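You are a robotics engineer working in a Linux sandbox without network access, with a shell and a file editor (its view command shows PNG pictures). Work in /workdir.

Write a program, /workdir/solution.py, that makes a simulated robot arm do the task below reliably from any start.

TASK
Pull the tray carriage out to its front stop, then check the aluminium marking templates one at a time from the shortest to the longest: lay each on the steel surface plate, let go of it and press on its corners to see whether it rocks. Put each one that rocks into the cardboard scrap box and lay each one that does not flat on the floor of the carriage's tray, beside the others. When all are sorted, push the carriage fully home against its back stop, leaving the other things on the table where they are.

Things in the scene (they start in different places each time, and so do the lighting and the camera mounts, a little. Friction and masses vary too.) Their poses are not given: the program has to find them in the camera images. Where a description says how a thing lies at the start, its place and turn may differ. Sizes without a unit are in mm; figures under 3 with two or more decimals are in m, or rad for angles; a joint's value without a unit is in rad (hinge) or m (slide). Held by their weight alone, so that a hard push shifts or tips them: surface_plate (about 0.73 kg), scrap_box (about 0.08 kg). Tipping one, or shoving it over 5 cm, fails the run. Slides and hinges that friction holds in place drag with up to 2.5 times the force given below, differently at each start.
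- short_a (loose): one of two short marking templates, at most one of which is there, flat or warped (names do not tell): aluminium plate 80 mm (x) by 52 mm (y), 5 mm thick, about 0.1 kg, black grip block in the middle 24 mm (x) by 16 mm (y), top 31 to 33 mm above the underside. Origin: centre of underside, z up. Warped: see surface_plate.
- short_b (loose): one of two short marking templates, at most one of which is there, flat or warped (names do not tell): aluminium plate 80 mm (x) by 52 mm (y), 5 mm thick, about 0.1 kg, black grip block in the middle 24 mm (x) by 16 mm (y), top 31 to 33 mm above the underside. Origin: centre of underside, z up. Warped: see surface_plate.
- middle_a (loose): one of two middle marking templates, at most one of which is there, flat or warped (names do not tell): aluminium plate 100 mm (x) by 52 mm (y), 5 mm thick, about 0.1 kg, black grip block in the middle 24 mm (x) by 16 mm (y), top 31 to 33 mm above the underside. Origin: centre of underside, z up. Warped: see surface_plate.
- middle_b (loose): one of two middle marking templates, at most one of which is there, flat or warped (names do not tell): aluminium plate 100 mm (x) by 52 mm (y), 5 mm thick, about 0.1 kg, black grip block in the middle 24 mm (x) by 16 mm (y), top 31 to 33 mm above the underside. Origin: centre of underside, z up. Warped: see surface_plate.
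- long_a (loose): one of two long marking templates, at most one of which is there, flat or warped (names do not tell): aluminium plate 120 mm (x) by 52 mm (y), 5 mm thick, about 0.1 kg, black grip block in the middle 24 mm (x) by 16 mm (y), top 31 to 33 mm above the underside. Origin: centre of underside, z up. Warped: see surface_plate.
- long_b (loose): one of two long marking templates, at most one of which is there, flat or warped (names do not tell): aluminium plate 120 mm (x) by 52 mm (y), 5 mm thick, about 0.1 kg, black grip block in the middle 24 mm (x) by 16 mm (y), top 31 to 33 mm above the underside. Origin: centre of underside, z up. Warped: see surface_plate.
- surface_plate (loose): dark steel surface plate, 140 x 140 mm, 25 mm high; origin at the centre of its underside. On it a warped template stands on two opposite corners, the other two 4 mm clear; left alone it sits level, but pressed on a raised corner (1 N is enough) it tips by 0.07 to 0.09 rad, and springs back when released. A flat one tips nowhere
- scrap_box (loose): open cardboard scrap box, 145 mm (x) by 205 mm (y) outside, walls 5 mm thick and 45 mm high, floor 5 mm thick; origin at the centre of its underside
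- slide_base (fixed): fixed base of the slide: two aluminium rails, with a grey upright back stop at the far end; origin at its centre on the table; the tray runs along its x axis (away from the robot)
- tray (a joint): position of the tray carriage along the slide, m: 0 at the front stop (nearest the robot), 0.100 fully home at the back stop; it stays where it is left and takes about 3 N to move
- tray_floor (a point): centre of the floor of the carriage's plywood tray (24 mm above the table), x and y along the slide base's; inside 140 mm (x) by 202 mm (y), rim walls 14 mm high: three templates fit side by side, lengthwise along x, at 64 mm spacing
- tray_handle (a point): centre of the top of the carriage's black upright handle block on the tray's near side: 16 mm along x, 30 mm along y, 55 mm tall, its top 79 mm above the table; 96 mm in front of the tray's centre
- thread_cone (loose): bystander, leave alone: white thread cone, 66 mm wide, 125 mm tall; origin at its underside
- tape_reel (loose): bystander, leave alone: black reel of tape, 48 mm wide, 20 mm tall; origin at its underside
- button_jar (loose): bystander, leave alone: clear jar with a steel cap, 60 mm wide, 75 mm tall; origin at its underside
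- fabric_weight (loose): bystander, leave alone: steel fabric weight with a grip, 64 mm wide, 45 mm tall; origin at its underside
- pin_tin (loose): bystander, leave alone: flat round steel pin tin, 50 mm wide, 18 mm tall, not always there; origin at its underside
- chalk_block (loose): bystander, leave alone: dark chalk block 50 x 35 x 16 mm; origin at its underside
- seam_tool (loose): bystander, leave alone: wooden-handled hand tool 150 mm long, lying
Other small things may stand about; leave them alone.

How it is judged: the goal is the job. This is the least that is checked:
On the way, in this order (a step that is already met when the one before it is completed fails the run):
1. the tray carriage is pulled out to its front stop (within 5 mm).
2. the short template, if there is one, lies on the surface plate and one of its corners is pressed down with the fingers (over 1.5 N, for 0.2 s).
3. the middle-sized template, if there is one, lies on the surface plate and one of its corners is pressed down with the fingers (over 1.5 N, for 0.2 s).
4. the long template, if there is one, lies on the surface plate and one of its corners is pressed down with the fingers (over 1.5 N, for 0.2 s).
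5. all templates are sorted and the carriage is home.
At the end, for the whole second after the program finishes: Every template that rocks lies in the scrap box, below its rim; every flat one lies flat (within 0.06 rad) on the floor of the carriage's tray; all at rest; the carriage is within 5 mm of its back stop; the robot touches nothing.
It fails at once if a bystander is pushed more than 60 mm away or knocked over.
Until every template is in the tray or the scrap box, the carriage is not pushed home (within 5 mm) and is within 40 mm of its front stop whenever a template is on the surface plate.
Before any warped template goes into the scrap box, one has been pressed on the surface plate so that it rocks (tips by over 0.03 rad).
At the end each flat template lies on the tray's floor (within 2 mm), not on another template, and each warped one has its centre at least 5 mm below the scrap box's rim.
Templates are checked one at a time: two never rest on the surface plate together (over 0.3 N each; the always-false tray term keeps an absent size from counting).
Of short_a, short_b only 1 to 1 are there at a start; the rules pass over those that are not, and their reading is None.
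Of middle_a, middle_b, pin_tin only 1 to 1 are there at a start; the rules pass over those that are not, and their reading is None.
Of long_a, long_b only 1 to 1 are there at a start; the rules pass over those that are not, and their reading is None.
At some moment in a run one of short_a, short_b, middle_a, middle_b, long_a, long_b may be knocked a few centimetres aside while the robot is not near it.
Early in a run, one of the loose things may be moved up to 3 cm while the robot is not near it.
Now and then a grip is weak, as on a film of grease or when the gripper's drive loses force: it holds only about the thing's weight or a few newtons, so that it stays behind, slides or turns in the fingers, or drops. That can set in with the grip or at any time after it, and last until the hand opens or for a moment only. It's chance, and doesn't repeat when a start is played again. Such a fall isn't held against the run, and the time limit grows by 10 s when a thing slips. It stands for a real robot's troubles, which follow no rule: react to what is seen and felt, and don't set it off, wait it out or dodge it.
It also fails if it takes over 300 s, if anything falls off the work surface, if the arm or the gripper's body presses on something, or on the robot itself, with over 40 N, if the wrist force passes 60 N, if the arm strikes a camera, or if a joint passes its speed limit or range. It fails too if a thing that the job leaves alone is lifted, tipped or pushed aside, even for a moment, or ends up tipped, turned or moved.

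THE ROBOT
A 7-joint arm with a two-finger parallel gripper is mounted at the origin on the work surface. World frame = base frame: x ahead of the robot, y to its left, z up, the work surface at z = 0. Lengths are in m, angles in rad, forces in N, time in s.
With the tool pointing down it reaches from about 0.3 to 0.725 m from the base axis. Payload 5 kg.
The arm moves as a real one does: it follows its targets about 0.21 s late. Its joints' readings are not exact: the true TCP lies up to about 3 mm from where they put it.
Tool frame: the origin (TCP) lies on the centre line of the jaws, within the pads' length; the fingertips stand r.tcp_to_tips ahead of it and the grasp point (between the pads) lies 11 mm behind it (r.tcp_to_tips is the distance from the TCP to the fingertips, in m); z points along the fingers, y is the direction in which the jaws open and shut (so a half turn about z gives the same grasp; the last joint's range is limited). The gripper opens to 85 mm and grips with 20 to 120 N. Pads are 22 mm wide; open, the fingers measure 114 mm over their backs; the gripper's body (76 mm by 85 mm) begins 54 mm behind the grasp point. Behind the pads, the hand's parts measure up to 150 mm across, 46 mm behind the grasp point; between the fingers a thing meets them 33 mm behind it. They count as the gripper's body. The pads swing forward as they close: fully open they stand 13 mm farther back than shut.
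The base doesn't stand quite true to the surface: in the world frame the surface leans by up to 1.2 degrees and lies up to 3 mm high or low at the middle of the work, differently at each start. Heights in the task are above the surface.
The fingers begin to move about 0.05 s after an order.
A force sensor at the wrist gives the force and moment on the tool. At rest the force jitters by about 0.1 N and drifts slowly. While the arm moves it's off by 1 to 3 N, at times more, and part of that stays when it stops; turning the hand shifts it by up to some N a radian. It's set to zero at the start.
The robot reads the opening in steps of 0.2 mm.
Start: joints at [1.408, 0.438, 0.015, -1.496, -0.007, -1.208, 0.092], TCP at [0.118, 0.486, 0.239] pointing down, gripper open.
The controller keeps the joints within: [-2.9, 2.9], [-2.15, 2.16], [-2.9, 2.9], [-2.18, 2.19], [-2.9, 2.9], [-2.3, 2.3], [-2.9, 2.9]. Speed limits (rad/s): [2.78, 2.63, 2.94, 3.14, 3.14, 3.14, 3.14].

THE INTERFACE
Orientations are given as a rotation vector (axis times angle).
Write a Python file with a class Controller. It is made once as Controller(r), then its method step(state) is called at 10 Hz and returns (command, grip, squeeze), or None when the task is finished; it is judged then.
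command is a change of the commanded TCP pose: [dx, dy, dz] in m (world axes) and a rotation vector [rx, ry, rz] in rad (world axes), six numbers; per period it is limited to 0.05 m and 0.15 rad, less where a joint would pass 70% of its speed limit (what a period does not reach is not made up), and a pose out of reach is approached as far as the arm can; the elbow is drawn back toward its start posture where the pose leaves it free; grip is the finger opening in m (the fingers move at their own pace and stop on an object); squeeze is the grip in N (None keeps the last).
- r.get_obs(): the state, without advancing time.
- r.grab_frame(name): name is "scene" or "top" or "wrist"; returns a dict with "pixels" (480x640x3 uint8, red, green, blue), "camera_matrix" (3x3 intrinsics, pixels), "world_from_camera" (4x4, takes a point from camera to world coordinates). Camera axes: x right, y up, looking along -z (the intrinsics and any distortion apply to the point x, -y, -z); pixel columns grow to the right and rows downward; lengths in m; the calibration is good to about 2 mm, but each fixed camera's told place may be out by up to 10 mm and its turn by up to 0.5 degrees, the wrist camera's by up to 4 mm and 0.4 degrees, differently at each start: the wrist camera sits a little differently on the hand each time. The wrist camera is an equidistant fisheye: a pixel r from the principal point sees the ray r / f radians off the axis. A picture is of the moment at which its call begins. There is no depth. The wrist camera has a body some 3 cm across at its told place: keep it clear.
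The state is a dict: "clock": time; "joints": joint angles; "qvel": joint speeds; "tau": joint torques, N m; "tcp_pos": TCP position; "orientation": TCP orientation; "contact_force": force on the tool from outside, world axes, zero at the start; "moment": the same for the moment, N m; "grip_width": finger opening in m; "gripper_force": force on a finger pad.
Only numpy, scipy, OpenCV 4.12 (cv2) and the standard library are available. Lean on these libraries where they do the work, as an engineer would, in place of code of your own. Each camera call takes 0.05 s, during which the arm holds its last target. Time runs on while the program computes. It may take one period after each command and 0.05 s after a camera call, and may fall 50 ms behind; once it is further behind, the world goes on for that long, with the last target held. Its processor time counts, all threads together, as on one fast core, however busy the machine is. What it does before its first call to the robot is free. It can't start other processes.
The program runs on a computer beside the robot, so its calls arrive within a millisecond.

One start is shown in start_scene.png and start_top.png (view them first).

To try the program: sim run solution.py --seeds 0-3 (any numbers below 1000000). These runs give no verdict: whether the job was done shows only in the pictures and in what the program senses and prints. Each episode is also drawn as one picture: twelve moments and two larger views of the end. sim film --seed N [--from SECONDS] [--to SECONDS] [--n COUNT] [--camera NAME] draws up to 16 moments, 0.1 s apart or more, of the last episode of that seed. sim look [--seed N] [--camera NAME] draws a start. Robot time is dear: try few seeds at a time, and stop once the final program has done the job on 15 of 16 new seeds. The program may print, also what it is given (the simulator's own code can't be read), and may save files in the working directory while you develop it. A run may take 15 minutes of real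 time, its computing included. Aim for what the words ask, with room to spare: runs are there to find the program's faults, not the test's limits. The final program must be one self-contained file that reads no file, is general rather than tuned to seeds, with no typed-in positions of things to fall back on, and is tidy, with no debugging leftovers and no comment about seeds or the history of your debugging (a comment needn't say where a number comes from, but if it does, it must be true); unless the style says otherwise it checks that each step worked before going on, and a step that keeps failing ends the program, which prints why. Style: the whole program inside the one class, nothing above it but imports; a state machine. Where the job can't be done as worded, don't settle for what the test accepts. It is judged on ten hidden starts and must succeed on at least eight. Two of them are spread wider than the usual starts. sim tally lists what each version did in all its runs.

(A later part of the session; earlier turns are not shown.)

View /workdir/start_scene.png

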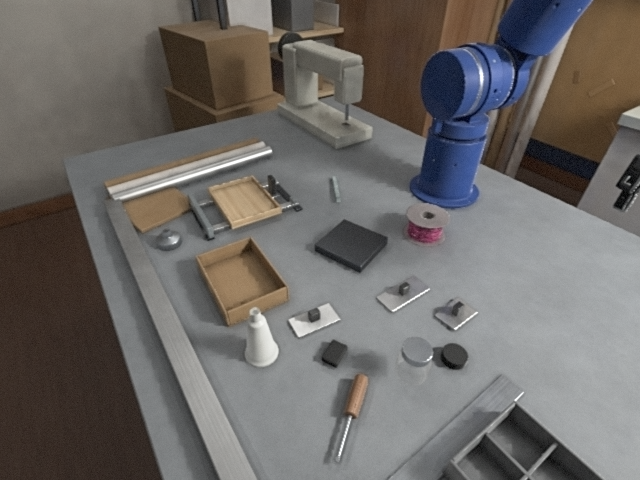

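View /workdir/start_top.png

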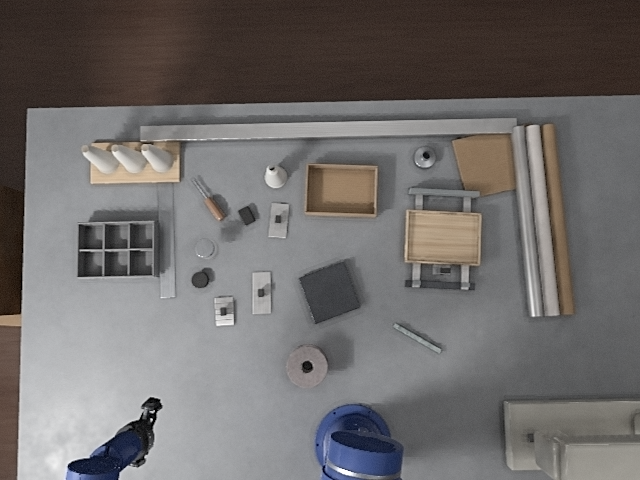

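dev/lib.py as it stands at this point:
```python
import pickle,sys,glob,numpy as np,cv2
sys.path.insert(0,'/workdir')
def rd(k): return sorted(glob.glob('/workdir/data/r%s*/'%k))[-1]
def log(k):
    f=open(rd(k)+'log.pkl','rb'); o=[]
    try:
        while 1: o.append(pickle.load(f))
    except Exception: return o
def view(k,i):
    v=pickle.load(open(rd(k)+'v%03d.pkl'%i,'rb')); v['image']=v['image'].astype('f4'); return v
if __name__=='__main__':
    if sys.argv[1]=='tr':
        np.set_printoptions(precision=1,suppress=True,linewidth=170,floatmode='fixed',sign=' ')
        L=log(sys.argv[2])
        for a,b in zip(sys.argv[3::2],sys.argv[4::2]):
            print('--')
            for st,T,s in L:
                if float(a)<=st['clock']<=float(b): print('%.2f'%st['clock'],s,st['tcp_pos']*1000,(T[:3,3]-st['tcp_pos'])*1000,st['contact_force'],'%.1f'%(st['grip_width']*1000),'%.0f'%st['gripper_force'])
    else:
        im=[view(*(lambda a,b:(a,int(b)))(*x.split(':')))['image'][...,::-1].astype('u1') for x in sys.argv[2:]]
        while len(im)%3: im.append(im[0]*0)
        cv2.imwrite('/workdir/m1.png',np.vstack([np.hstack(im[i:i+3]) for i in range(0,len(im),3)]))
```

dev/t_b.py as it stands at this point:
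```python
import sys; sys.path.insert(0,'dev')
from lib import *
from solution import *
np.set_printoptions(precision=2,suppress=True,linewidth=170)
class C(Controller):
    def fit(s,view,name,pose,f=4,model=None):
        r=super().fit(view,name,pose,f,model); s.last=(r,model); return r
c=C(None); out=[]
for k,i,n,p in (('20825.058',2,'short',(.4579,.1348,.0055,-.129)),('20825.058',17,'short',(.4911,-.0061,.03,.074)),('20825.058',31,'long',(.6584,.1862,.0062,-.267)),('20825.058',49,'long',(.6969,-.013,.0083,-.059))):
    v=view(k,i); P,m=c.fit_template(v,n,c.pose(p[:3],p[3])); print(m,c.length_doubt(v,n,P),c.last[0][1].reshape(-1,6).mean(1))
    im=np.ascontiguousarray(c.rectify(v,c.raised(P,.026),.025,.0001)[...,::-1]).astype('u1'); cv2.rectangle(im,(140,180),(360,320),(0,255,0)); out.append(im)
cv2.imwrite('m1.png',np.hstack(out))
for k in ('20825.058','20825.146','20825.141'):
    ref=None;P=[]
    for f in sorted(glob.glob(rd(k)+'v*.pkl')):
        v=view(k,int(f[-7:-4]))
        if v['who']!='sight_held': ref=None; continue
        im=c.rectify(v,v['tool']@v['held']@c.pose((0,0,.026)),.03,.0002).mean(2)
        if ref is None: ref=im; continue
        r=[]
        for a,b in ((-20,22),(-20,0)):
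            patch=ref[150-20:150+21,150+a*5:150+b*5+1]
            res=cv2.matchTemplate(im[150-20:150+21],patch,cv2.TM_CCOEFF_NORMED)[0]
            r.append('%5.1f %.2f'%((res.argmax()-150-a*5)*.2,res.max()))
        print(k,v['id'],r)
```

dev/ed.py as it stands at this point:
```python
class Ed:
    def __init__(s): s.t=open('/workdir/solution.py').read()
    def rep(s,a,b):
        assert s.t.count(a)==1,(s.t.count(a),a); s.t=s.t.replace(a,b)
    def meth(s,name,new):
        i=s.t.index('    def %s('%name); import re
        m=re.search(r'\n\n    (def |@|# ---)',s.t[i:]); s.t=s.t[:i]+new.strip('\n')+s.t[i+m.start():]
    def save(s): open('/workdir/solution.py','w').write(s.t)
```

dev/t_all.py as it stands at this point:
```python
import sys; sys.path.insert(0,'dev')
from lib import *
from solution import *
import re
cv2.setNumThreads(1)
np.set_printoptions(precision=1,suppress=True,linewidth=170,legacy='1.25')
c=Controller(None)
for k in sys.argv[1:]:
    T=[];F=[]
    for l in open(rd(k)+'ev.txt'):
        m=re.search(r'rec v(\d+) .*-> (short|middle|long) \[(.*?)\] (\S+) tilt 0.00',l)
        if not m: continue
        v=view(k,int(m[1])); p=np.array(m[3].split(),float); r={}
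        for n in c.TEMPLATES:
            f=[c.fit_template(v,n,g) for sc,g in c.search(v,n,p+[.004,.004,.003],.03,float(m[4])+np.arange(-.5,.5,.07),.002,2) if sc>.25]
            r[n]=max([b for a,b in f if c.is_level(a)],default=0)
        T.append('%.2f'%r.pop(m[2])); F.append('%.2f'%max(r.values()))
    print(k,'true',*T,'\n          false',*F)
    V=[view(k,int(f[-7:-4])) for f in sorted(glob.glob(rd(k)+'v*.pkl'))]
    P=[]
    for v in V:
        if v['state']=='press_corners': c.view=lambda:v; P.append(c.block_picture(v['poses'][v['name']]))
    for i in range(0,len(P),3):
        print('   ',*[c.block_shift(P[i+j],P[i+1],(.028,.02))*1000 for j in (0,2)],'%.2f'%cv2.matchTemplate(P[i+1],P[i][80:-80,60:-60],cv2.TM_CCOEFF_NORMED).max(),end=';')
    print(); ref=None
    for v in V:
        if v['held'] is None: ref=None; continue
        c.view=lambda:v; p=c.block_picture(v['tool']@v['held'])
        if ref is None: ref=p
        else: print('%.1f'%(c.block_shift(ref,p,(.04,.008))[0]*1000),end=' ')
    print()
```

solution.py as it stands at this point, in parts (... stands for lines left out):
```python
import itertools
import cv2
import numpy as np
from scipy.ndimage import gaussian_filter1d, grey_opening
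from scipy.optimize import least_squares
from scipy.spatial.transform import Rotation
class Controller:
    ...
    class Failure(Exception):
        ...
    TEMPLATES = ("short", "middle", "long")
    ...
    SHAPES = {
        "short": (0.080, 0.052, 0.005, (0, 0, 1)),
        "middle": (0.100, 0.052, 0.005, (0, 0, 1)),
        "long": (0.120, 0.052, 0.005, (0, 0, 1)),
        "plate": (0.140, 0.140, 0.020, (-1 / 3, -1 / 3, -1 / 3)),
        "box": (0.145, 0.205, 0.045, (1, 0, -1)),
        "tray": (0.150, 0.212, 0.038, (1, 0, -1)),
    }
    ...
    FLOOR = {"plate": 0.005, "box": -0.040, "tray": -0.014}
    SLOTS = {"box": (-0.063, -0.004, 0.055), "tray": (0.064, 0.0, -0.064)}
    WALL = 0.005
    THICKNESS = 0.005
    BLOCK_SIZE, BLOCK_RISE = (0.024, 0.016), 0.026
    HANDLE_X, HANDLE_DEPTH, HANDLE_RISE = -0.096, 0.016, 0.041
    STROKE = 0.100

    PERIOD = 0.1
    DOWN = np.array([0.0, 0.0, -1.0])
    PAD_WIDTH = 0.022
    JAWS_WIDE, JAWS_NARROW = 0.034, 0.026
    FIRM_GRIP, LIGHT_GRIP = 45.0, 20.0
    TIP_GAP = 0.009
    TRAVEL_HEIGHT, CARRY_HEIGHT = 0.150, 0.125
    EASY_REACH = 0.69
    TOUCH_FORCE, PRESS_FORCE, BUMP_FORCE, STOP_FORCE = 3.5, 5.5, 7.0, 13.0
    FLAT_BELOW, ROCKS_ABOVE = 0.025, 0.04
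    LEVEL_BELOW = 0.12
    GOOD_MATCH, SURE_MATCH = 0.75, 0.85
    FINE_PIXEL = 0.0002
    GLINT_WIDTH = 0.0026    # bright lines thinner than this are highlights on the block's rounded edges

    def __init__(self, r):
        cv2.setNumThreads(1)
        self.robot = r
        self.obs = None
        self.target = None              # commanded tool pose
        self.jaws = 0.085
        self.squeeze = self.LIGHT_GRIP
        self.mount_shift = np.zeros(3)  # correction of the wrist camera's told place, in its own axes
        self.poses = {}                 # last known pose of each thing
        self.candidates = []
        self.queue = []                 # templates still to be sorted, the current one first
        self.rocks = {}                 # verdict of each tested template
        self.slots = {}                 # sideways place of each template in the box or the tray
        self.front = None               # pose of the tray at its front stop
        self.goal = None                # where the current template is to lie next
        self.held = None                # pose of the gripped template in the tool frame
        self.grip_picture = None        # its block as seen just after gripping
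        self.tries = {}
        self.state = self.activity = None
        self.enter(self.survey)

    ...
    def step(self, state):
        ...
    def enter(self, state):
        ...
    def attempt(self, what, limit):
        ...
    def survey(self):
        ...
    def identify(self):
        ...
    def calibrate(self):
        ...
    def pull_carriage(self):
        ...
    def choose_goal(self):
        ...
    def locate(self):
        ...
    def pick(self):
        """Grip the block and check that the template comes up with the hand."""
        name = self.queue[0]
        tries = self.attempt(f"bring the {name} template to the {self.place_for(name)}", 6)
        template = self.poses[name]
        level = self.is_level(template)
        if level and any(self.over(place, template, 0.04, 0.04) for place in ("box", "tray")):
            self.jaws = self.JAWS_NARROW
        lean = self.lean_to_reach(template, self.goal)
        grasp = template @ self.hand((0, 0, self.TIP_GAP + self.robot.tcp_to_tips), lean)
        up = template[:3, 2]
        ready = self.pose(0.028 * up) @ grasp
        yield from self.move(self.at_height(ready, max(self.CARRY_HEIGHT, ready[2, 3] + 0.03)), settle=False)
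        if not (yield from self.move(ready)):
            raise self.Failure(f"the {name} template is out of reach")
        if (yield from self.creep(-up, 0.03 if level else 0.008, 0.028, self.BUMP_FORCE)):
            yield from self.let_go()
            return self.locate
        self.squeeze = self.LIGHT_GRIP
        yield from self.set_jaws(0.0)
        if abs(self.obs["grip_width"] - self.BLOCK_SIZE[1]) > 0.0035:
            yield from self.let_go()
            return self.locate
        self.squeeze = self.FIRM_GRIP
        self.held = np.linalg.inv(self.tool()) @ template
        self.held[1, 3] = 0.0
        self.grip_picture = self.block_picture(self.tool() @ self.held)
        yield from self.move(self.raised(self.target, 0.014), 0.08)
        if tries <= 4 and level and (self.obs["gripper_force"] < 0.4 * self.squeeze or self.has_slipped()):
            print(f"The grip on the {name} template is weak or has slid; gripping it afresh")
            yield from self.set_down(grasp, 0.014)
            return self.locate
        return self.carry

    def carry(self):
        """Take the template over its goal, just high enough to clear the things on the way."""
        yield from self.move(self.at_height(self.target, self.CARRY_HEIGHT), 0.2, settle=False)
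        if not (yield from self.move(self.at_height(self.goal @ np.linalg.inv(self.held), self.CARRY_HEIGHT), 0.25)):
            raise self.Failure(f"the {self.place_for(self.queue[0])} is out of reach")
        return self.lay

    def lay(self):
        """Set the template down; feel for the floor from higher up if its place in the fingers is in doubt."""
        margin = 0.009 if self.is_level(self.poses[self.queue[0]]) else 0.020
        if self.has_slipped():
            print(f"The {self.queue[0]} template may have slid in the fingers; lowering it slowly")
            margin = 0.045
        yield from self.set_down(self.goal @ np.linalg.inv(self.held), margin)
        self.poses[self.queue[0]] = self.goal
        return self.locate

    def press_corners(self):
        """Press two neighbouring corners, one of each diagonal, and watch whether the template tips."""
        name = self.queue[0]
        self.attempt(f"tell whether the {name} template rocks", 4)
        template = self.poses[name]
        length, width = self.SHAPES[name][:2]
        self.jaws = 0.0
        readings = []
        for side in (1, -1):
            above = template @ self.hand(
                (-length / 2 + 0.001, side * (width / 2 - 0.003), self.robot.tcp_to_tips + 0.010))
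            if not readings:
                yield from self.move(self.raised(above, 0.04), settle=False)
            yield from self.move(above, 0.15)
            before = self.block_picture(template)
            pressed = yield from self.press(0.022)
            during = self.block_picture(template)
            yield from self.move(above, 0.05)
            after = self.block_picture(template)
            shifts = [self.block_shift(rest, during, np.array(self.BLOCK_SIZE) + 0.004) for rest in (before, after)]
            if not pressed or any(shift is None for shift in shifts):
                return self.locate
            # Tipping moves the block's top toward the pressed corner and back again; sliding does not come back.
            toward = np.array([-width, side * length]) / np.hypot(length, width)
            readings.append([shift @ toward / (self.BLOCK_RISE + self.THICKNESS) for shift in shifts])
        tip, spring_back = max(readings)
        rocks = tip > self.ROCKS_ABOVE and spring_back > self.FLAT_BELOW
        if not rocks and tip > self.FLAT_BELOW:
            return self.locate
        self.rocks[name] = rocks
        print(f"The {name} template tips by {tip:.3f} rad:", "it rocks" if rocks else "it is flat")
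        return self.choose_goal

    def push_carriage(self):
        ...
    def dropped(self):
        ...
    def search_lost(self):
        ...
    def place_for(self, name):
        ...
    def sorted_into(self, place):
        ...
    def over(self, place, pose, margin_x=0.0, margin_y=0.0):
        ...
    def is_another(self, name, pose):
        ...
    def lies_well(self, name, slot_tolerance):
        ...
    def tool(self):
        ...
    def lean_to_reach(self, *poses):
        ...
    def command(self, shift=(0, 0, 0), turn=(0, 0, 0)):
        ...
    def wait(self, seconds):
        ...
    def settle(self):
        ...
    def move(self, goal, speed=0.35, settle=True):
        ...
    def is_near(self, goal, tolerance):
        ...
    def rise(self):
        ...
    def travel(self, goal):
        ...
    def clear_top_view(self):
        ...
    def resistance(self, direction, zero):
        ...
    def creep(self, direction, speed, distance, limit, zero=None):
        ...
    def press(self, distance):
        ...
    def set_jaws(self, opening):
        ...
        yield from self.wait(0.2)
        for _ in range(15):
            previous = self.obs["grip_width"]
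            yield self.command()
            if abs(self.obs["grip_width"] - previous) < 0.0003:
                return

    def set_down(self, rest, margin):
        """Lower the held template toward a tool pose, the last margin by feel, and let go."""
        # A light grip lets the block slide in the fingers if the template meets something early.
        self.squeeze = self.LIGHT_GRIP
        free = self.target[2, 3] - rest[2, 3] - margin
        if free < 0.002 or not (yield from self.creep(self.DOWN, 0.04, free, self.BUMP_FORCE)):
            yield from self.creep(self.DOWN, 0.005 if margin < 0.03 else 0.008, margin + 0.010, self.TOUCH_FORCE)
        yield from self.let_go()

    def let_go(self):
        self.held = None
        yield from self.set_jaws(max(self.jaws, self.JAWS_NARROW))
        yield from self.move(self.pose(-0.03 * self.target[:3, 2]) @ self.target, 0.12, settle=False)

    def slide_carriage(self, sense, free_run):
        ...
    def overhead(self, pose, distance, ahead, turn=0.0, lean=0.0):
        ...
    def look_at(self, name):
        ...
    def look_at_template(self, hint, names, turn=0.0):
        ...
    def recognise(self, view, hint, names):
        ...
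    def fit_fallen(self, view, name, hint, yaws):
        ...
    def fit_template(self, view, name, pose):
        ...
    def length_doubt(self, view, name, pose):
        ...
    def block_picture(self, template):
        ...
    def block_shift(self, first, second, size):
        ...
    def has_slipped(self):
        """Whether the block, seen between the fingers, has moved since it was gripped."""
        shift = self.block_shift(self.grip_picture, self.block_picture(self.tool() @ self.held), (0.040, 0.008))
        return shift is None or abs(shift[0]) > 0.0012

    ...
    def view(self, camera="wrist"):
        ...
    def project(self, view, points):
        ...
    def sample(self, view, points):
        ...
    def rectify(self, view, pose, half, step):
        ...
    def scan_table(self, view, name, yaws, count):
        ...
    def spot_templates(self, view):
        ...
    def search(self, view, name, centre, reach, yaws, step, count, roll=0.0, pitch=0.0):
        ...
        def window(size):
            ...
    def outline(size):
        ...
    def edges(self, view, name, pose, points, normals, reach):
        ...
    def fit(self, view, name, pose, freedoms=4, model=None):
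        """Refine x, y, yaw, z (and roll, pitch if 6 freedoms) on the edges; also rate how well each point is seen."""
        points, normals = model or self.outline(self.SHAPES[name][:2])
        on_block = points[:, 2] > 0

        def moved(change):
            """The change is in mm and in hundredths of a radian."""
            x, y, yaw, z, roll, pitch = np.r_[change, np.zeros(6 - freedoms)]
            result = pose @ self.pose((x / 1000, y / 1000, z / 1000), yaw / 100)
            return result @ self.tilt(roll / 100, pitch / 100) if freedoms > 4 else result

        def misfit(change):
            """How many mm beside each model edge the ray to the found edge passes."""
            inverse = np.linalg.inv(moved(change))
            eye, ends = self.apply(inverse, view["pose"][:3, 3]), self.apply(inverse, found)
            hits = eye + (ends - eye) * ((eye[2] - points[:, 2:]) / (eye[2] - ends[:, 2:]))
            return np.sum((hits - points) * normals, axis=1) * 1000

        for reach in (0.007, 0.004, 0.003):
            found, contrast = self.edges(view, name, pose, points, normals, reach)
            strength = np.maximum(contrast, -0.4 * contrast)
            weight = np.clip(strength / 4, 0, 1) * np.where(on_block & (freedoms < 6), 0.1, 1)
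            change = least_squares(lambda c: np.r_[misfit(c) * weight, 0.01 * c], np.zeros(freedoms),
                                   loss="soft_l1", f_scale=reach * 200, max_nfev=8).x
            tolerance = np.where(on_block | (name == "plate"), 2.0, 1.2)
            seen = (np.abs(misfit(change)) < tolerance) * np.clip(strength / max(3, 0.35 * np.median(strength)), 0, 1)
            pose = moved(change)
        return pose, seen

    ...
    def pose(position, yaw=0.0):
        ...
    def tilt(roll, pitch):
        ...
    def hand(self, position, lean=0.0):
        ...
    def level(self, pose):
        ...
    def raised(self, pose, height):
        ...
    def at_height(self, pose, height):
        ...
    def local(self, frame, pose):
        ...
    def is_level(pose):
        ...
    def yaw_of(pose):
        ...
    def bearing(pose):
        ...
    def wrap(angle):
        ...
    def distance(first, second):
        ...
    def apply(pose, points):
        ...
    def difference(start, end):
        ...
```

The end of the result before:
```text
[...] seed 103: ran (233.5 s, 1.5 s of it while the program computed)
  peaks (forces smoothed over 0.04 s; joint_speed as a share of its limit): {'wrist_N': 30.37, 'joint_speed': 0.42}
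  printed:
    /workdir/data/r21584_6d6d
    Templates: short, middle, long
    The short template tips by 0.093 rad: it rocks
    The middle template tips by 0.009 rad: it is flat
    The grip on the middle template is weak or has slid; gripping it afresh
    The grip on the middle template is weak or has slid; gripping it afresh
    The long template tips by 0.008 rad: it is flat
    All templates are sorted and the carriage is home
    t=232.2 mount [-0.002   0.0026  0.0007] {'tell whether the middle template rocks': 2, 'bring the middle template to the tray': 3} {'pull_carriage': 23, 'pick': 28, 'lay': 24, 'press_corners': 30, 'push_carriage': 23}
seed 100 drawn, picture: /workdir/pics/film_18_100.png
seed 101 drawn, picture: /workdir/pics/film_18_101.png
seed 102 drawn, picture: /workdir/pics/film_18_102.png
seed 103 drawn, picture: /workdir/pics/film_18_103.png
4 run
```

```bash
cd /workdir; cat > dev/weak.py <<'E'
import sys; sys.path.insert(0,'dev')
from lib import *
for k in sys.argv[1:]:
    L=log(k); run=[]; print(k)
    for i,(st,T,s) in enumerate(L):
        w=s in('pick','carry','lay') and .013<st['grip_width']<.018 and abs(st['grip_width']-L[i-1][0]['grip_width'])<.002 and st['gripper_force']<15
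        if w: run.append((round(st['clock'],1),s,round(st['tcp_pos'][2]*1000),round(st['gripper_force'])))
        elif run: print('  ',run[0],run[-1],len(run)); run=[]
E
python3 dev/weak.py 21584_e128 21584_1f7b 21584_c388 21584_6d6d 20825.058 20825.146 20825.141 21357_033b; for k in 21584_1f7b 21584_c388 21584_6d6d; do echo $k; grep -E "shift|pick|press|None" data/r$k/ev.txt | tr '\n' ';' | tr -s ' '; echo; done; python3 dev/t_all.py 21584_e128 21584_1f7b 21584_c388 21584_6d6d | grep -E "true|false"
python3 -c "
import cv2,numpy as np
cv2.imwrite('m1.png',np.vstack([np.hstack([cv2.imread(f'pics/film_18_{s}.png')[675:] for s in p]) for p in ((100,101),(102,103))]))"
```

View /workdir/m1.png

```text
21584_e128
21584_1f7b
   (37.2, 'pick', 16, 4) (42.9, 'pick', 6, 8) 58
   (48.8, 'pick', 15, 4) (54.4, 'pick', 6, 8) 57
21584_c388
   (36.9, 'pick', 19, 9) (41.7, 'pick', 13, 10) 49
21584_6d6d
   (136.2, 'pick', 46, 6) (136.2, 'pick', 46, 6) 1
   (145.0, 'pick', 43, 7) (150.4, 'pick', 34, 13) 55
20825.058
20825.146
   (124.1, 'pick', 44, 13) (136.2, 'lay', 18, 13) 121
   (136.4, 'lay', 17, 14) (136.4, 'lay', 17, 14) 1
   (159.5, 'pick', 13, 7) (164.7, 'pick', 6, 10) 52
20825.141
   (38.0, 'pick', 21, 8) (38.2, 'pick', 21, 5) 3
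   (47.3, 'pick', 21, 13) (56.6, 'lay', 39, 14) 93
21357_033b
   (114.7, 'carry', 127, 10) (122.1, 'lay', 17, 10) 74
21584_1f7b
 33.1 == pick; 45.3 == pick; 57.0 == pick; 61.2 shift [0. 0.]; 65.4 shift [0.2 0. ]; 72.5 == press_corners; 79.8 shift [-0.8 -1. ]; 79.8 shift [ 0.6 -1. ]; 86.4 shift [-1.6 -2.4]; 86.4 shift [-0.8 -2.4]; 93.4 == pick; 97.5 shift [0. 0.]; 101.1 shift [0.4 0. ]; 111.8 == pick; 116.1 shift [0. 0.]; 118.5 shift [0. 0.]; 125.9 == press_corners; 132.5 shift [0. 0.]; 132.5 shift [-0.2 0. ]; 138.5 shift [-0.2 -0.2]; 138.5 shift [ 0.4 -0.2]; 144.5 == pick; 148.6 shift [0. 0.]; 151.8 shift [0. 0.]; 170.6 == None;
21584_c388
 33.4 == pick; 44.2 == pick; 48.5 shift [0. 0.]; 51.0 shift [0.2 0. ]; 58.2 == press_corners; 63.5 shift [ 0.2 -0.2]; 63.5 shift [0.8 0. ]; 68.5 shift [ 0.2 -0.8]; 68.5 shift [0.8 0.8]; 74.4 == pick; 78.5 shift [0. 0.]; 81.2 shift [0.2 0. ]; 92.4 == pick; 96.7 shift [0. 0.]; 99.3 shift [0. 0.]; 106.7 == press_corners; 112.0 shift [0. 0.2]; 112.0 shift [-0.2 0.2]; 116.6 shift [0. 0.]; 116.6 shift [0.8 0. ]; 123.2 == pick; 127.4 shift [0. 0.]; 130.3 shift [0. 0.]; 150.9 == None;
21584_6d6d
 35.6 == pick; 39.9 shift [0. 0.]; 43.0 shift [-0.2 0. ]; 49.4 == press_corners; 56.1 shift [-0.6 -1. ]; 56.1 shift [ 1. -0.8]; 62.2 shift [-1.6 -2.4]; 62.2 shift [-0.6 -2.4]; 67.5 == pick; 71.5 shift [0. 0.]; 74.3 shift [0. 0.]; 87.0 == pick; 91.2 shift [0. 0.]; 94.8 shift [0. 0.]; 101.8 == press_corners; 107.9 shift [0. 0.]; 107.9 shift [-0.4 0.2]; 114.3 shift [-0.4 -1.2]; 114.3 shift [0.6 1.2]; 116.0 == press_corners; 121.9 shift [0. 0.]; 121.9 shift [0.2 0. ]; 127.3 shift [-0.2 -0.2]; 127.3 shift [0.4 0. ]; 132.4 == pick; 136.6 shift [2. 0.]; 141.5 == pick; 152.8 == pick; 157.0 shift [0. 0.]; 159.1 shift [0.2 0. ]; 170.8 == pick; 175.8 shift [0. 0.]; 179.9 shift [0.2 0. ]; 186.8 == press_corners; 193.8 shift [0.4 0. ]; 193.8 shift [-1.2 0.4]; 199.4 shift [-0.2 -0.2]; 199.4 shift [0.4 0.2]; 205.3 == pick; 209.5 shift [0. 0.]; 211.9 shift [0. 0.];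 232.2 == None;
21584_e128 true 0.99 1.00 1.00 1.00 0.97 1.00 1.00 1.00 1.00 1.00 1.00 1.00 1.00 1.00 0.89 1.00 1.00 1.00 1.00 1.00 1.00 1.00 
          false 0.00 0.00 0.00 0.00 0.00 0.00 0.00 0.00 0.00 0.25 0.00 0.00 0.00 0.56 0.18 0.00 0.00 0.38 0.00 0.00 0.37 0.00
21584_1f7b true 1.00 1.00 1.00 0.97 0.98 0.98 0.99 1.00 1.00 0.93 1.00 1.00 1.00 1.00 0.97 1.00 
          false 0.42 0.00 0.00 0.00 0.33 0.37 0.39 0.20 0.00 0.24 0.55 0.37 0.00 0.00 0.11 0.14
21584_c388 true 1.00 1.00 1.00 0.95 1.00 1.00 1.00 1.00 1.00 1.00 1.00 1.00 1.00 1.00 1.00 1.00 1.00 
          false 0.00 0.00 0.31 0.00 0.00 0.31 0.31 0.14 0.26 0.08 0.00 0.35 0.46 0.36 0.00 0.53 0.36
21584_6d6d true 1.00 1.00 1.00 1.00 1.00 1.00 0.97 0.97 0.93 1.00 1.00 0.93 1.00 0.97 0.93 1.00 1.00 0.90 1.00 1.00 1.00 1.00 1.00 1.00 1.00 0.96 
          false 0.00 0.35 0.00 0.00 0.00 0.00 0.23 0.27 0.14 0.13 0.39 0.00 0.00 0.00 0.00 0.00 0.00 0.00 0.00 0.00 0.36 0.00 0.35 0.00 0.00 0.00
```

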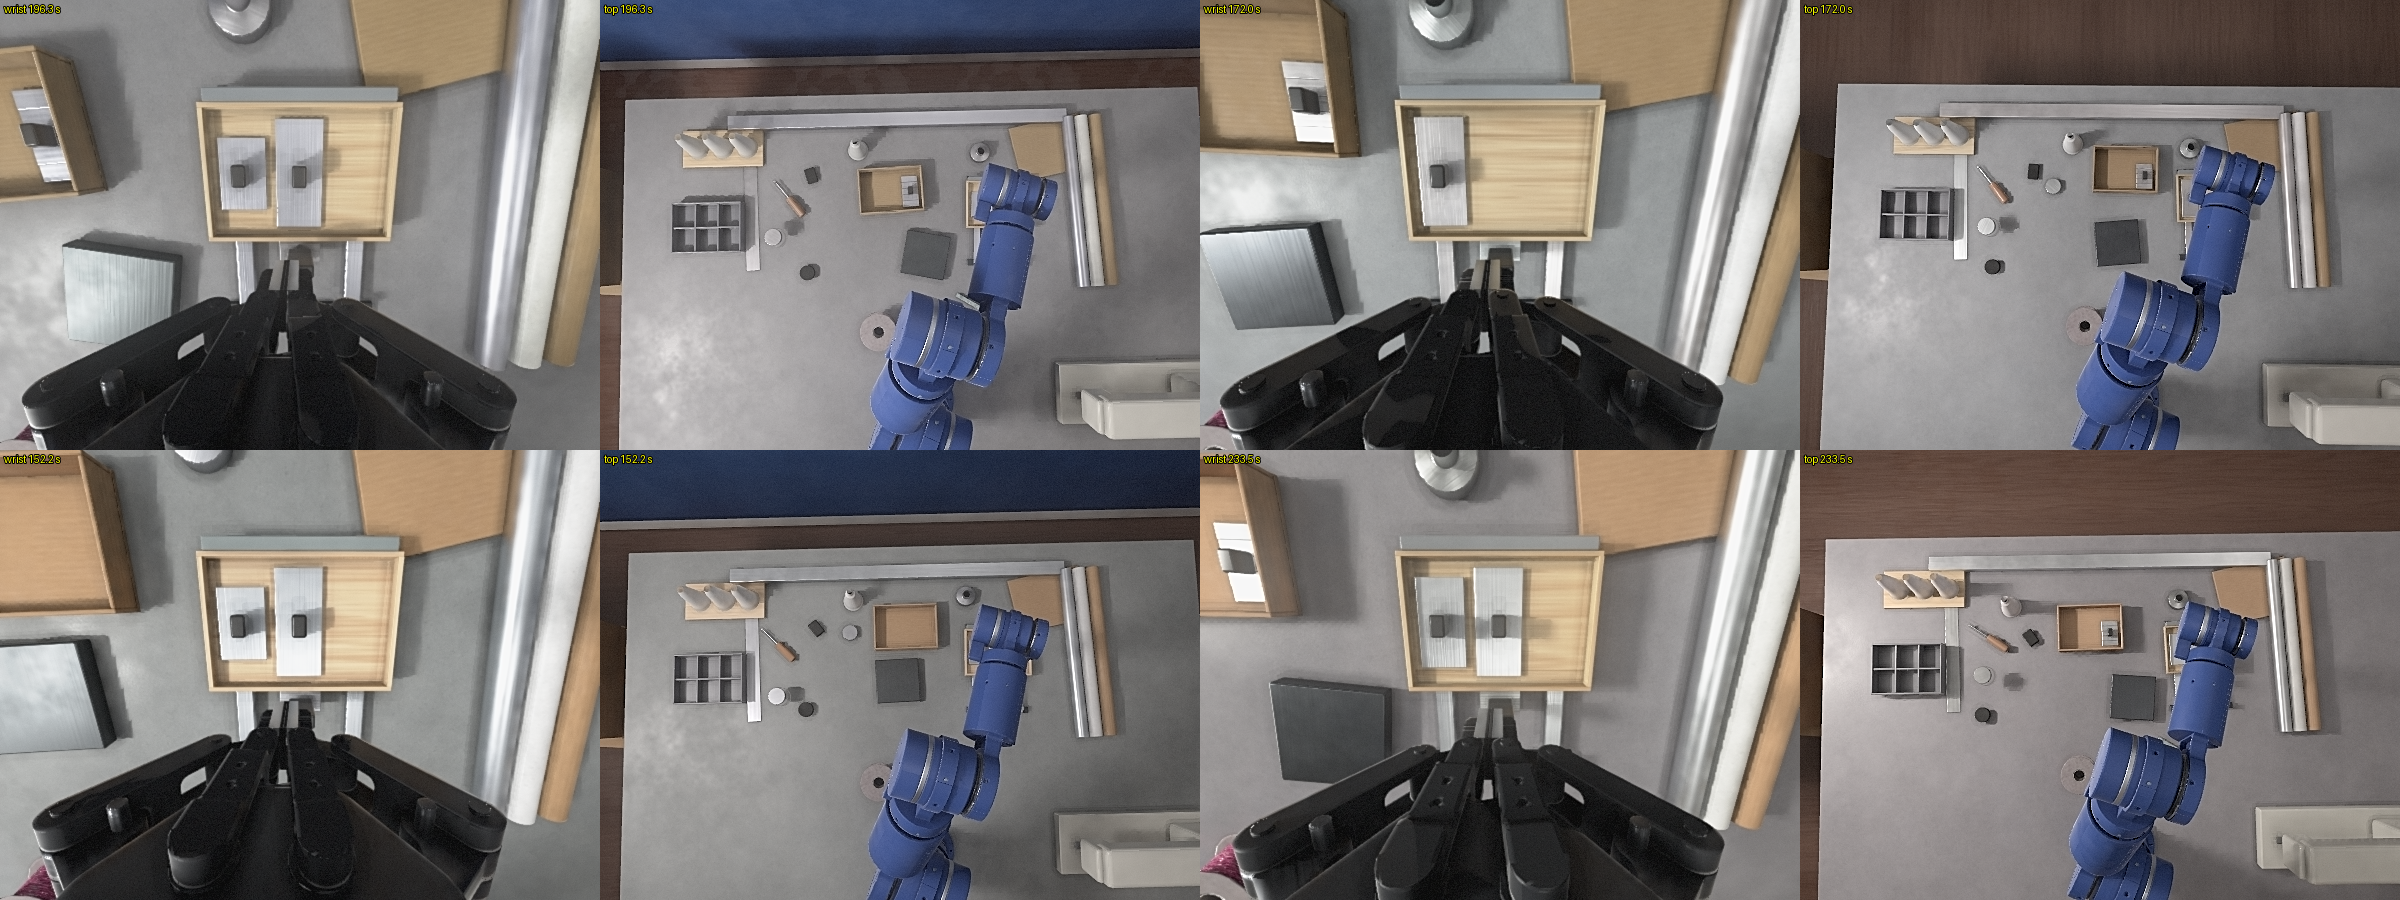

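```bash
cd /workdir; cat > dev/t_p.py <<'E'
import sys; sys.path.insert(0,'dev')
from lib import *
from solution import *
c=Controller(None)
for k in sys.argv[1:]:
    V=[view(k,int(f[-7:-4])) for f in sorted(glob.glob(rd(k)+'v*.pkl'))]
    V=[v for v in V if v['state']=='press_corners']; print(k,end=' ')
    for i in range(0,len(V),3):
        n=V[i]['name']; T=V[i]['poses'][n]; side=1 if i%6==0 else -1; L,W=c.SHAPES[n][:2]
        P=[];S=[]
        for v in V[i:i+3]:
            p,seen=c.fit(v,n,T,3); S.append(seen.mean())
            pic=c.rectify(v,p@c.pose((0,0,.026)),.026,.0002); P.append(grey_opening(pic.mean(2),13))
        t=np.array([-W,side*L])/np.hypot(L,W)
        print(n[0],*['%6.3f'%(c.block_shift(P[j],P[1],(.028,.02))@t/.031) for j in (0,2)],'(%.1f)'%min(S),end=' |')
    print()
E
python3 dev/t_p.py 21584_e128 21584_1f7b 21584_c388 21584_6d6d 20825.058 20825.146 20825.141 21357_033b 21197.214
```

```text
21584_e128 s  0.011  0.011 (0.9) |s  0.009  0.009 (0.9) |m -0.011 -0.016 (0.9) |m  0.090  0.090 (0.8) |l  0.006  0.006 (0.6) |l  0.005  0.005 (0.6) |
21584_1f7b s -0.008 -0.008 (0.9) |s  0.082  0.079 (0.7) |l  0.006  0.006 (0.7) |l  0.011  0.011 (0.7) |
21584_c388 s  0.002  0.002 (0.9) |s -0.004  0.005 (0.9) |l  0.001  0.003 (0.7) |l -0.003  0.003 (0.7) |
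21584_6d6d s -0.008 -0.008 (0.9) |s  0.088  0.082 (0.9) |m  0.006  0.006 (0.9) |m  0.012  0.009 (0.9) |m  0.006  0.006 (0.9) |m  0.009  0.009 (0.9) |l  0.014  0.012 (0.6) |l  0.014  0.014 (0.7) |
20825.058 s -0.009 -0.015 (0.9) |s  0.079  0.079 (0.7) |l -0.086 -0.083 (0.5) |l  0.094  0.092 (0.7) |
20825.146 s  0.011  0.011 (0.9) |s  0.004  0.000 (0.9) |m -0.014 -0.019 (0.9) |m  0.078  0.081 (0.8) |l  0.009  0.009 (0.7) |l  0.011  0.008 (0.7) |
20825.141 s -0.011 -0.011 (0.9) |s  0.088  0.088 (0.9) |m  0.003  0.006 (0.9) |m  0.000  0.006 (0.9) |l  0.003  0.003 (0.6) |l  0.008  0.008 (0.7) |
21357_033b s -0.013 -0.013 (0.9) |s  0.079  0.079 (0.8) |m -0.022 -0.019 (0.9) |m  0.087  0.087 (0.9) |l  0.003  0.001 (0.7) |l  0.008  0.008 (0.7) |
21197.214 s  0.002  0.002 (0.9) |s  0.009  0.009 (0.9) |m -0.014 -0.014 (0.9) |m  0.090  0.093 (0.8) |
```

```bash
cd /workdir; cat > dev/t_b.py <<'E'
import sys; sys.path.insert(0,'dev')
from lib import *
from solution import *
c=Controller(None); out=[]
for i in (37,38,39,41):
    v=view('20825.058',i); n=v['name']; T=v['poses'][n]; P,seen=c.fit(v,n,T,3); print(c.local(T,P)*1000,c.yaw_of(P)-c.yaw_of(T))
    im=cv2.resize(v['image'][...,::-1].astype('u1'),None,fx=2,fy=2); pts,nn=c.outline(c.SHAPES[n][:2])
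    u,w=c.project(v,c.apply(P,pts))
    for a,b,g in zip(u,w,seen): cv2.circle(im,(int(2*a+.5),int(2*b+.5)),3,(0,255,0) if g>.5 else (0,0,255),-1)
    out.append(im[:800,380:900])
cv2.imwrite('m1.png',np.hstack(out))
E
python3 dev/t_b.py
```

View /workdir/m1.png

```text
[-0.53798051 -0.0456729   0.        ] -0.0003791816023639982
[-5.26215174 -0.180119    0.        ] 0.005166370558754879
[-0.33344498 -0.23113408  0.        ] 0.002202272670773331
[ 1.00240773 -0.16221333  0.        ] 0.01089298705420734
```

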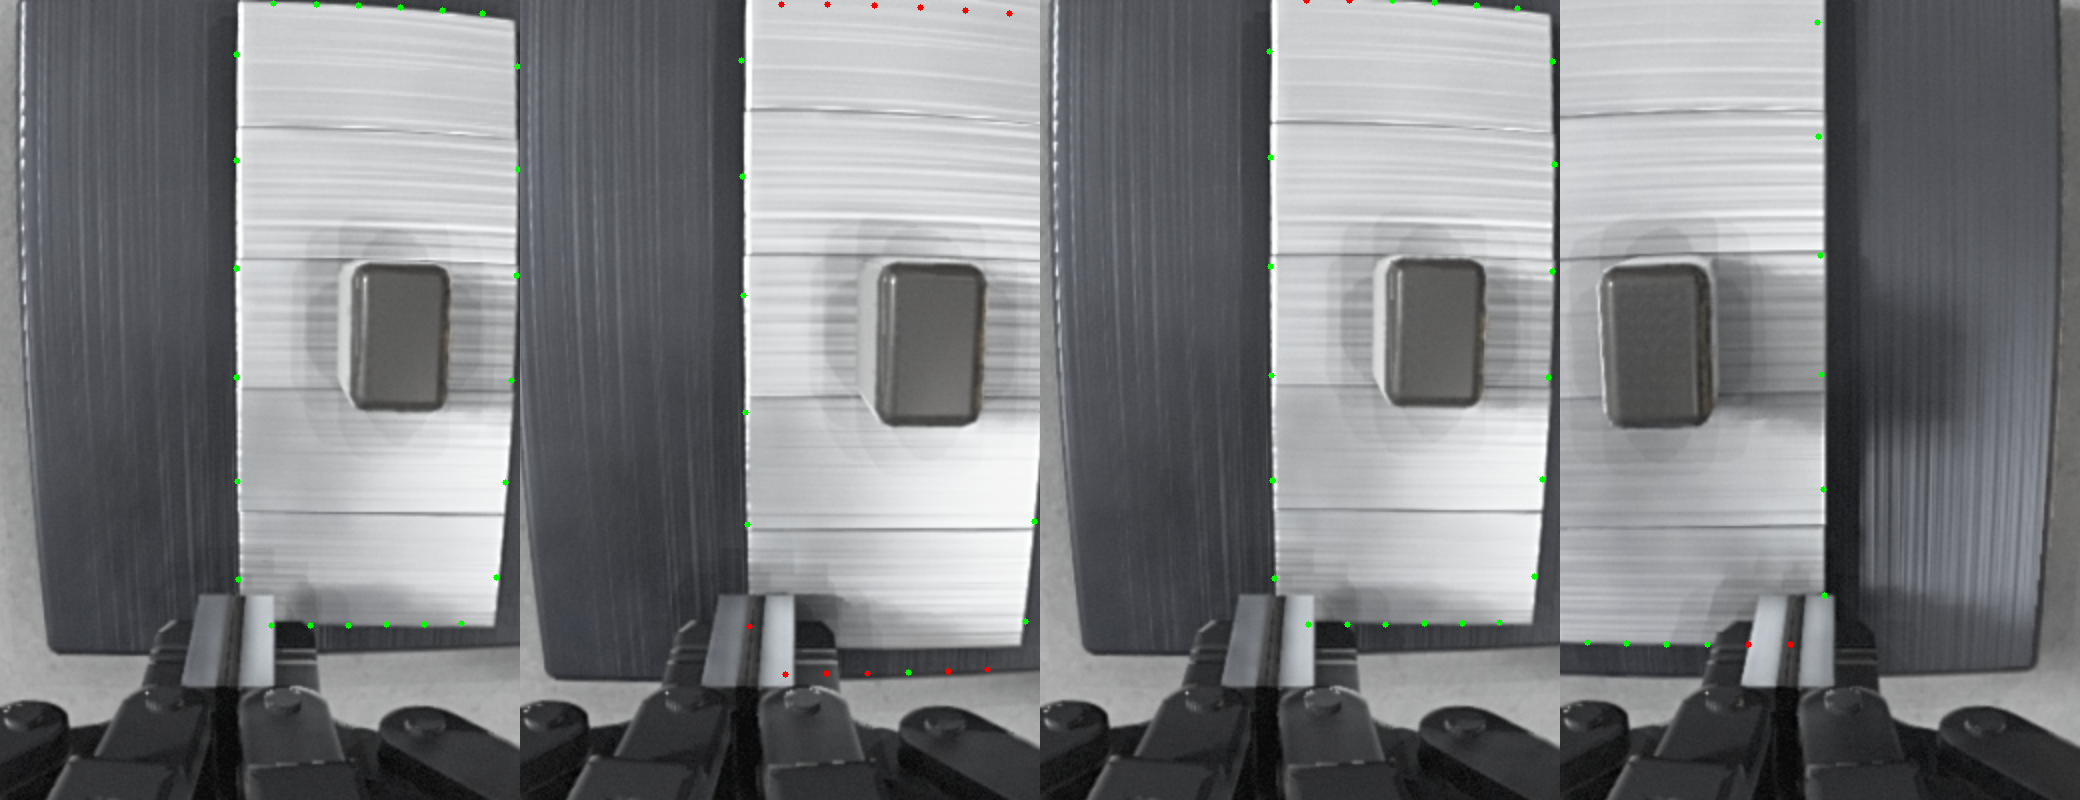

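```bash
cd /workdir; python3 - <<'E'
import sys; sys.path.insert(0,'dev')
from ed import Ed
e=Ed()
e.meth('block_picture','''
    def block_picture(self, view, template):
        """The grip block's top and its surroundings, rectified as if the template had the given pose."""
        picture = self.rectify(view, template @ self.pose((0, 0, self.BLOCK_RISE)), 0.026, self.FINE_PIXEL)
        return grey_opening(picture.mean(axis=2), round(self.GLINT_WIDTH / self.FINE_PIXEL))

    def block_on_plate(self, name):
        """A block picture lined up with the template's long sides, so that sliding does not show in it sideways."""
        view = self.view()
        points, normals = self.outline(self.SHAPES[name][:2])
        sides = normals[:, 1] != 0
        return self.block_picture(view, self.fit(view, name, self.poses[name], 3, (points[sides], normals[sides]))[0])

    def block_in_hand(self):
        return self.block_picture(self.view(), self.tool() @ self.held)
''')
e.t=e.t.replace("self.block_picture(self.tool() @ self.held)","self.block_in_hand()").replace("self.block_picture(template)","self.block_on_plate(name)")
e.rep('''        template = self.poses[name]
        length, width''','''        length, width''')
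e.rep("above = template @ self.hand(","above = self.poses[name] @ self.hand(")
e.rep('''            # Tipping moves the block's top toward the pressed corner and back again; sliding does not come back.
            toward = np.array([-width, side * length]) / np.hypot(length, width)
            readings.append([shift @ toward / (self.BLOCK_RISE + self.THICKNESS) for shift in shifts])
        tip, spring_back = max(readings)
        rocks = tip > self.ROCKS_ABOVE and spring_back > self.FLAT_BELOW
        if not rocks and tip > self.FLAT_BELOW:
            return self.locate
        self.rocks[name] = rocks
        print(f"The {name} template tips by {tip:.3f} rad:", "it rocks" if rocks else "it is flat")
''','''            # Tipping about the other diagonal swings the block's top toward the pressed side, and back on release.
            lever = (self.BLOCK_RISE + self.THICKNESS) * length / np.hypot(length, width)
            readings.append([side * shift[1] / lever for shift in shifts])
        tip = max(min(reading) for reading in readings)
        if tip < self.ROCKS_ABOVE and np.max(readings) > self.FLAT_BELOW:
            return self.locate
        self.rocks[name] = tip >= self.ROCKS_ABOVE
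        print(f"The {name} template tips by {tip:.3f} rad:", "it rocks" if self.rocks[name] else "it is flat")
''')
e.rep("FLAT_BELOW, ROCKS_ABOVE = 0.025, 0.04","FLAT_BELOW, ROCKS_ABOVE = 0.03, 0.05")
e.rep('''            yield from self.set_down(grasp, 0.014)
''','''            self.squeeze = self.LIGHT_GRIP
            yield from self.creep(self.DOWN, 0.007, self.TEST_LIFT, self.TOUCH_FORCE)
            yield from self.let_go()
''')
e.rep("self.raised(self.target, 0.014), 0.08","self.raised(self.target, self.TEST_LIFT), 0.08")
e.rep("    TIP_GAP = 0.009\n","    TIP_GAP, TEST_LIFT = 0.009, 0.012\n")
e.meth('lay','''
    def lay(self):
        """Set the template down, the last stretch by feel; a longer one if its place in the fingers is in doubt."""
        name = self.queue[0]
        stretch, speed = (0.009, 0.005) if self.is_level(self.poses[name]) else (0.020, 0.007)
        if self.has_slipped():
            print(f"The {name} template has slid in the fingers; lowering it slowly")
            stretch, speed = 0.040, 0.007
        # A light grip lets the block slide in the fingers if the template meets something early.
        self.squeeze = self.LIGHT_GRIP
        free = self.target[2, 3] - (self.goal @ np.linalg.inv(self.held))[2, 3] - stretch
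        if not (yield from self.creep(self.DOWN, 0.04, free, self.BUMP_FORCE)):
            yield from self.creep(self.DOWN, speed, stretch + 0.010, self.TOUCH_FORCE)
        yield from self.let_go()
        self.poses[name] = self.goal
        return self.locate
''')
i=e.t.index('    def set_down'); j=e.t.index('    def let_go'); e.t=e.t[:i]+e.t[j:]
e.rep('"""Refine x, y, yaw, z (and roll, pitch if 6 freedoms) on the edges; also rate how well each point is seen."""','"""Refine the first so many of x, y, yaw, z, roll and pitch; also rate how well each edge point is seen."""')
e.save()
s=open('dev/t_p.py').read()
s=s.replace("""            p,seen=c.fit(v,n,T,3); S.append(seen.mean())
            pic=c.rectify(v,p@c.pose((0,0,.026)),.026,.0002); P.append(grey_opening(pic.mean(2),13))
""","""            c.view=lambda:v; c.poses=v['poses']; P.append(c.block_on_plate(n))
""").replace("t=np.array([-W,side*L])/np.hypot(L,W)","t=np.array([0,side/L])*np.hypot(L,W)").replace("'(%.1f)'%min(S),","")
open('dev/t_p.py','w').write(s)
s=open('dev/t_all.py').read(); open('dev/t_all.py','w').write(s[:s.index("    V=[view")])
E
python3 dev/t_p.py 21584_e128 21584_1f7b 21584_c388 21584_6d6d 20825.058 20825.146 20825.141 21357_033b 21197.214;  python3 dev/lib.py tr 21584_e128 36.5 39.5 | cut -c1-100; python3 dev/lib.py tr 20825.146 134.5 137.2
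```

```text
21584_e128 s  0.008  0.015 |s  0.008  0.008 |m -0.044 -0.044 |m  0.087  0.087 |l  0.007  0.007 |l  0.007  0.007 |
21584_1f7b s -0.031 -0.031 |s  0.085  0.085 |l  0.007  0.007 |l  0.007  0.007 |
21584_c388 s  0.008  0.008 |s  0.000  0.008 |l  0.007  0.007 |l  0.007  0.007 |
21584_6d6d s -0.031 -0.031 |s  0.085  0.085 |m  0.007  0.007 |m  0.000  0.007 |m  0.007  0.007 |m  0.000  0.007 |l  0.014  0.014 |l  0.007  0.007 |
20825.058 s -0.023 -0.023 |s  0.085  0.085 |l -0.035 -0.035 |l  0.084  0.084 |
20825.146 s  0.008  0.008 |s  0.008  0.008 |m -0.036 -0.044 |m  0.080  0.080 |l  0.007  0.007 |l  0.007  0.007 |
20825.141 s -0.031 -0.031 |s  0.085  0.085 |m  0.007  0.007 |m  0.000  0.000 |l  0.014  0.014 |l  0.000  0.007 |
21357_033b s -0.038 -0.038 |s  0.085  0.085 |m -0.044 -0.051 |m  0.080  0.080 |l  0.007  0.007 |l  0.007  0.007 |
21197.214 s  0.008  0.008 |s  0.008  0.008 |m -0.036 -0.029 |m  0.080  0.080 |
--
36.56 locate [ 343.0  119.9  151.1] [-0.4 -0.4 -1.1] [-0.2  0.3  0.2] 34.0 0
36.66 locate [ 342.8  119.8  150.6] [-0.3 -0.3 -0.6] [-0.4  0.2  0.2] 34.0 0
36.76 pick [ 342.9  120.0  150.5] [ 4.4  0.2 -2.3] [-0.5  0.1  0.3] 34.0 0
36.91 pick [ 343.2  120.0  150.6] [15.9  1.7 -7.0] [-0.6  0.0  0.3] 34.0 0
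37.01 pick [ 345.1  120.5  150.2] [ 29.5   3.2 -12.7] [-1.1  0.2  0.2] 34.0 0
37.11 pick [ 350.8  122.9  148.3] [ 39.2   2.9 -16.8] [-1.2  0.5  0.2] 34.0 0
37.21 pick [ 361.6  123.5  144.2] [ 40.2   3.9 -17.4] [-1.1  0.1  0.5] 34.0 0
37.31 pick [ 375.1  122.1  138.4] [ 31.4   5.9 -13.4] [-0.8  0.3  0.1] 34.0 0
37.41 pick [ 388.1  122.4  132.3] [ 18.4   5.6 -12.9] [-0.8  0.1  0.2] 34.0 0
37.51 pick [ 398.2  125.0  127.5] [  8.4   3.0 -21.8] [ 0.0  0.2  0.3] 34.0 0
37.61 pick [ 403.4  127.2  123.4] [  3.2   0.8 -35.7] [-0.3  0.7  0.3] 34.0 0
37.71 pick [ 407.9  128.7  117.6] [ -1.3  -0.8 -47.7] [-0.6  0.3  0.9] 34.0 0
37.81 pick [ 412.1  130.5  106.7] [ -5.5  -2.5 -50.6] [ 0.9 -0.1  0.7] 34.0 0
37.91 pick [ 411.7  130.5   90.3] [ -5.2  -2.5 -39.8] [-0.1  0.1 -0.0] 34.0 0
38.01 pick [ 410.6  130.1   73.9] [ -4.0  -2.1 -23.4] [-0.8  0.8 -0.7] 34.0 0
38.11 pick [ 409.4  129.7   61.5] [ -2.8  -1.7 -10.9] [-0.1  0.5 -0.7] 34.0 0
38.21 pick [ 407.9  129.4   54.8] [-1.3 -1.5 -4.3] [-0.6  0.2 -0.6] 34.0 0
38.31 pick [ 407.6  129.7   52.9] [-1.1 -1.7 -2.3] [-0.6  0.2  0.1] 34.0 0
38.41 pick [ 408.0  130.3   52.6] [-1.4 -2.3 -2.1] [-0.9  0.4  0.1] 34.0 0
38.51 pick [ 407.8  130.6   52.2] [-1.2 -2.6 -1.6] [-0.8  0.4  0.2] 34.0 0
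38.61 pick [ 407.5  129.5   51.5] [-0.9 -1.5 -1.0] [-0.7  0.7  0.0] 34.0 0
38.71 pick [ 407.2  127.6   51.2] [-0.6  0.4 -0.7] [-0.6  0.3  0.3] 34.0 0
38.81 pick [ 406.7  127.3   51.0] [-0.2  0.7 -0.5] [-0.3  0.2  0.3] 34.0 0
38.91 pick [ 406.2  127.9   50.8] [ 0.4  0.1 -0.3] [-0.3  0.2 -0.0] 34.0 0
39.01 pick [ 405.8  128.1   50.7] [ 0.8 -0.1 -0.2] [-0.3  0.3  0.1] 34.0 0
39.11 pick [ 405.5  128.0   50.6] [ 1.0  0.0 -0.1] [-0.3  0.3 -0.0] 34.0 0
39.21 pick [ 405.3  127.7   50.5] [ 1.3  0.3 -2.8] [-0.4  0.3 -0.0] 34.0 0
39.31 pick [ 405.0  127.5   50.3] [ 1.6  0.5 -5.4] [-0.5  0.4  0.0] 34.0 0
39.41 pick [ 404.4  127.4   49.5] [ 2.2  0.6 -7.4] [-1.4 -0.1  0.2] 34.0 0
--
134.51 lay [ 685.6    5.4   31.4] [-0.1 -0.3 -2.9] [-0.7  0.2 -0.2] 15.7 13
134.61 lay [ 685.6    5.4   30.6] [-0.1 -0.3 -2.9] [-0.5  0.4 -0.3] 15.7 13
134.71 lay [ 685.6    5.4   29.8] [-0.1 -0.4 -2.9] [-0.3  0.3 -0.3] 15.7 13
134.81 lay [ 685.6    5.4   29.0] [-0.1 -0.3 -2.9] [-0.5  0.1 -0.4] 15.7 13
134.91 lay [ 685.6    5.4   28.2] [-0.1 -0.4 -2.9] [-0.3  0.1 -0.2] 15.7 13
135.01 lay [ 685.6    5.4   27.4] [-0.1 -0.4 -2.9] [-0.3  0.1 -0.5] 15.7 13
135.11 lay [ 685.6    5.5   26.6] [-0.1 -0.4 -2.9] [-0.2 -0.0 -0.4] 15.7 13
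135.21 lay [ 685.6    5.5   25.8] [-0.1 -0.4 -2.9] [-0.3  0.1 -0.2] 15.7 13
135.31 lay [ 685.6    5.5   25.1] [-0.2 -0.4 -3.0] [-0.6  0.0  1.7] 15.7 13
135.41 lay [ 685.8    5.5   24.4] [-0.3 -0.4 -3.1] [-0.3 -0.1  1.7] 15.7 13
135.51 lay [ 685.7    5.5   23.5] [-0.2 -0.5 -3.0] [-0.4 -0.6  1.6] 15.7 13
135.61 lay [ 685.6    5.5   22.6] [-0.2 -0.5 -3.0] [-0.5 -0.5  1.6] 15.7 13
135.71 lay [ 685.6    5.6   21.8] [-0.1 -0.5 -2.9] [-0.4 -0.5  1.7] 15.7 13
135.81 lay [ 685.6    5.6   21.0] [-0.1 -0.5 -2.9] [-0.4 -0.3  1.6] 15.7 13
135.91 lay [ 685.6    5.6   20.2] [-0.1 -0.6 -2.9] [-0.4 -0.4  1.9] 15.7 13
136.01 lay [ 685.6    5.7   19.4] [-0.1 -0.6 -2.9] [-0.5 -0.5  1.7] 15.7 13
136.11 lay [ 685.6    5.7   18.6] [-0.1 -0.6 -2.9] [-0.4 -0.5  1.6] 15.8 13
136.21 lay [ 685.6    5.7   17.8] [-0.2 -0.7 -2.9] [-0.5 -0.5  1.6] 15.8 13
136.31 lay [ 685.8    5.7   17.4] [-0.3 -0.6  0.0] [-1.9  1.2 16.9] 15.8 16
136.41 lay [ 686.1    5.7   17.3] [-0.7 -0.6  0.0] [-1.8  1.2 18.8] 16.0 14
136.51 lay [ 686.1    5.7   17.3] [-0.7 -0.6  0.1] [-0.4  1.0  9.2] 21.8 4
136.61 lay [ 686.1    5.7   17.2] [-0.6 -0.6  0.2] [-0.5  0.2  2.6] 25.9 1
136.71 lay [ 686.1    5.7   17.2] [-0.6 -0.6  4.9] [-0.6  0.4  2.7] 25.9 1
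136.81 lay [ 686.1    5.7   17.2] [-0.7 -0.7 15.2] [-0.5  0.3  2.7] 25.9 1
136.91 lay [ 686.0    5.7   17.2] [-0.6 -0.7 25.5] [-0.5  0.4  2.7] 25.9 1
137.01 lay [ 682.8    5.1   18.5] [ 2.6 -0.0 28.8] [-0.4  0.3 -0.4] 26.1 0
137.11 locate [ 680.9    3.8   26.3] [  4.5   1.2  26.7] [-1.0  0.2 -0.8] 26.1 0
```

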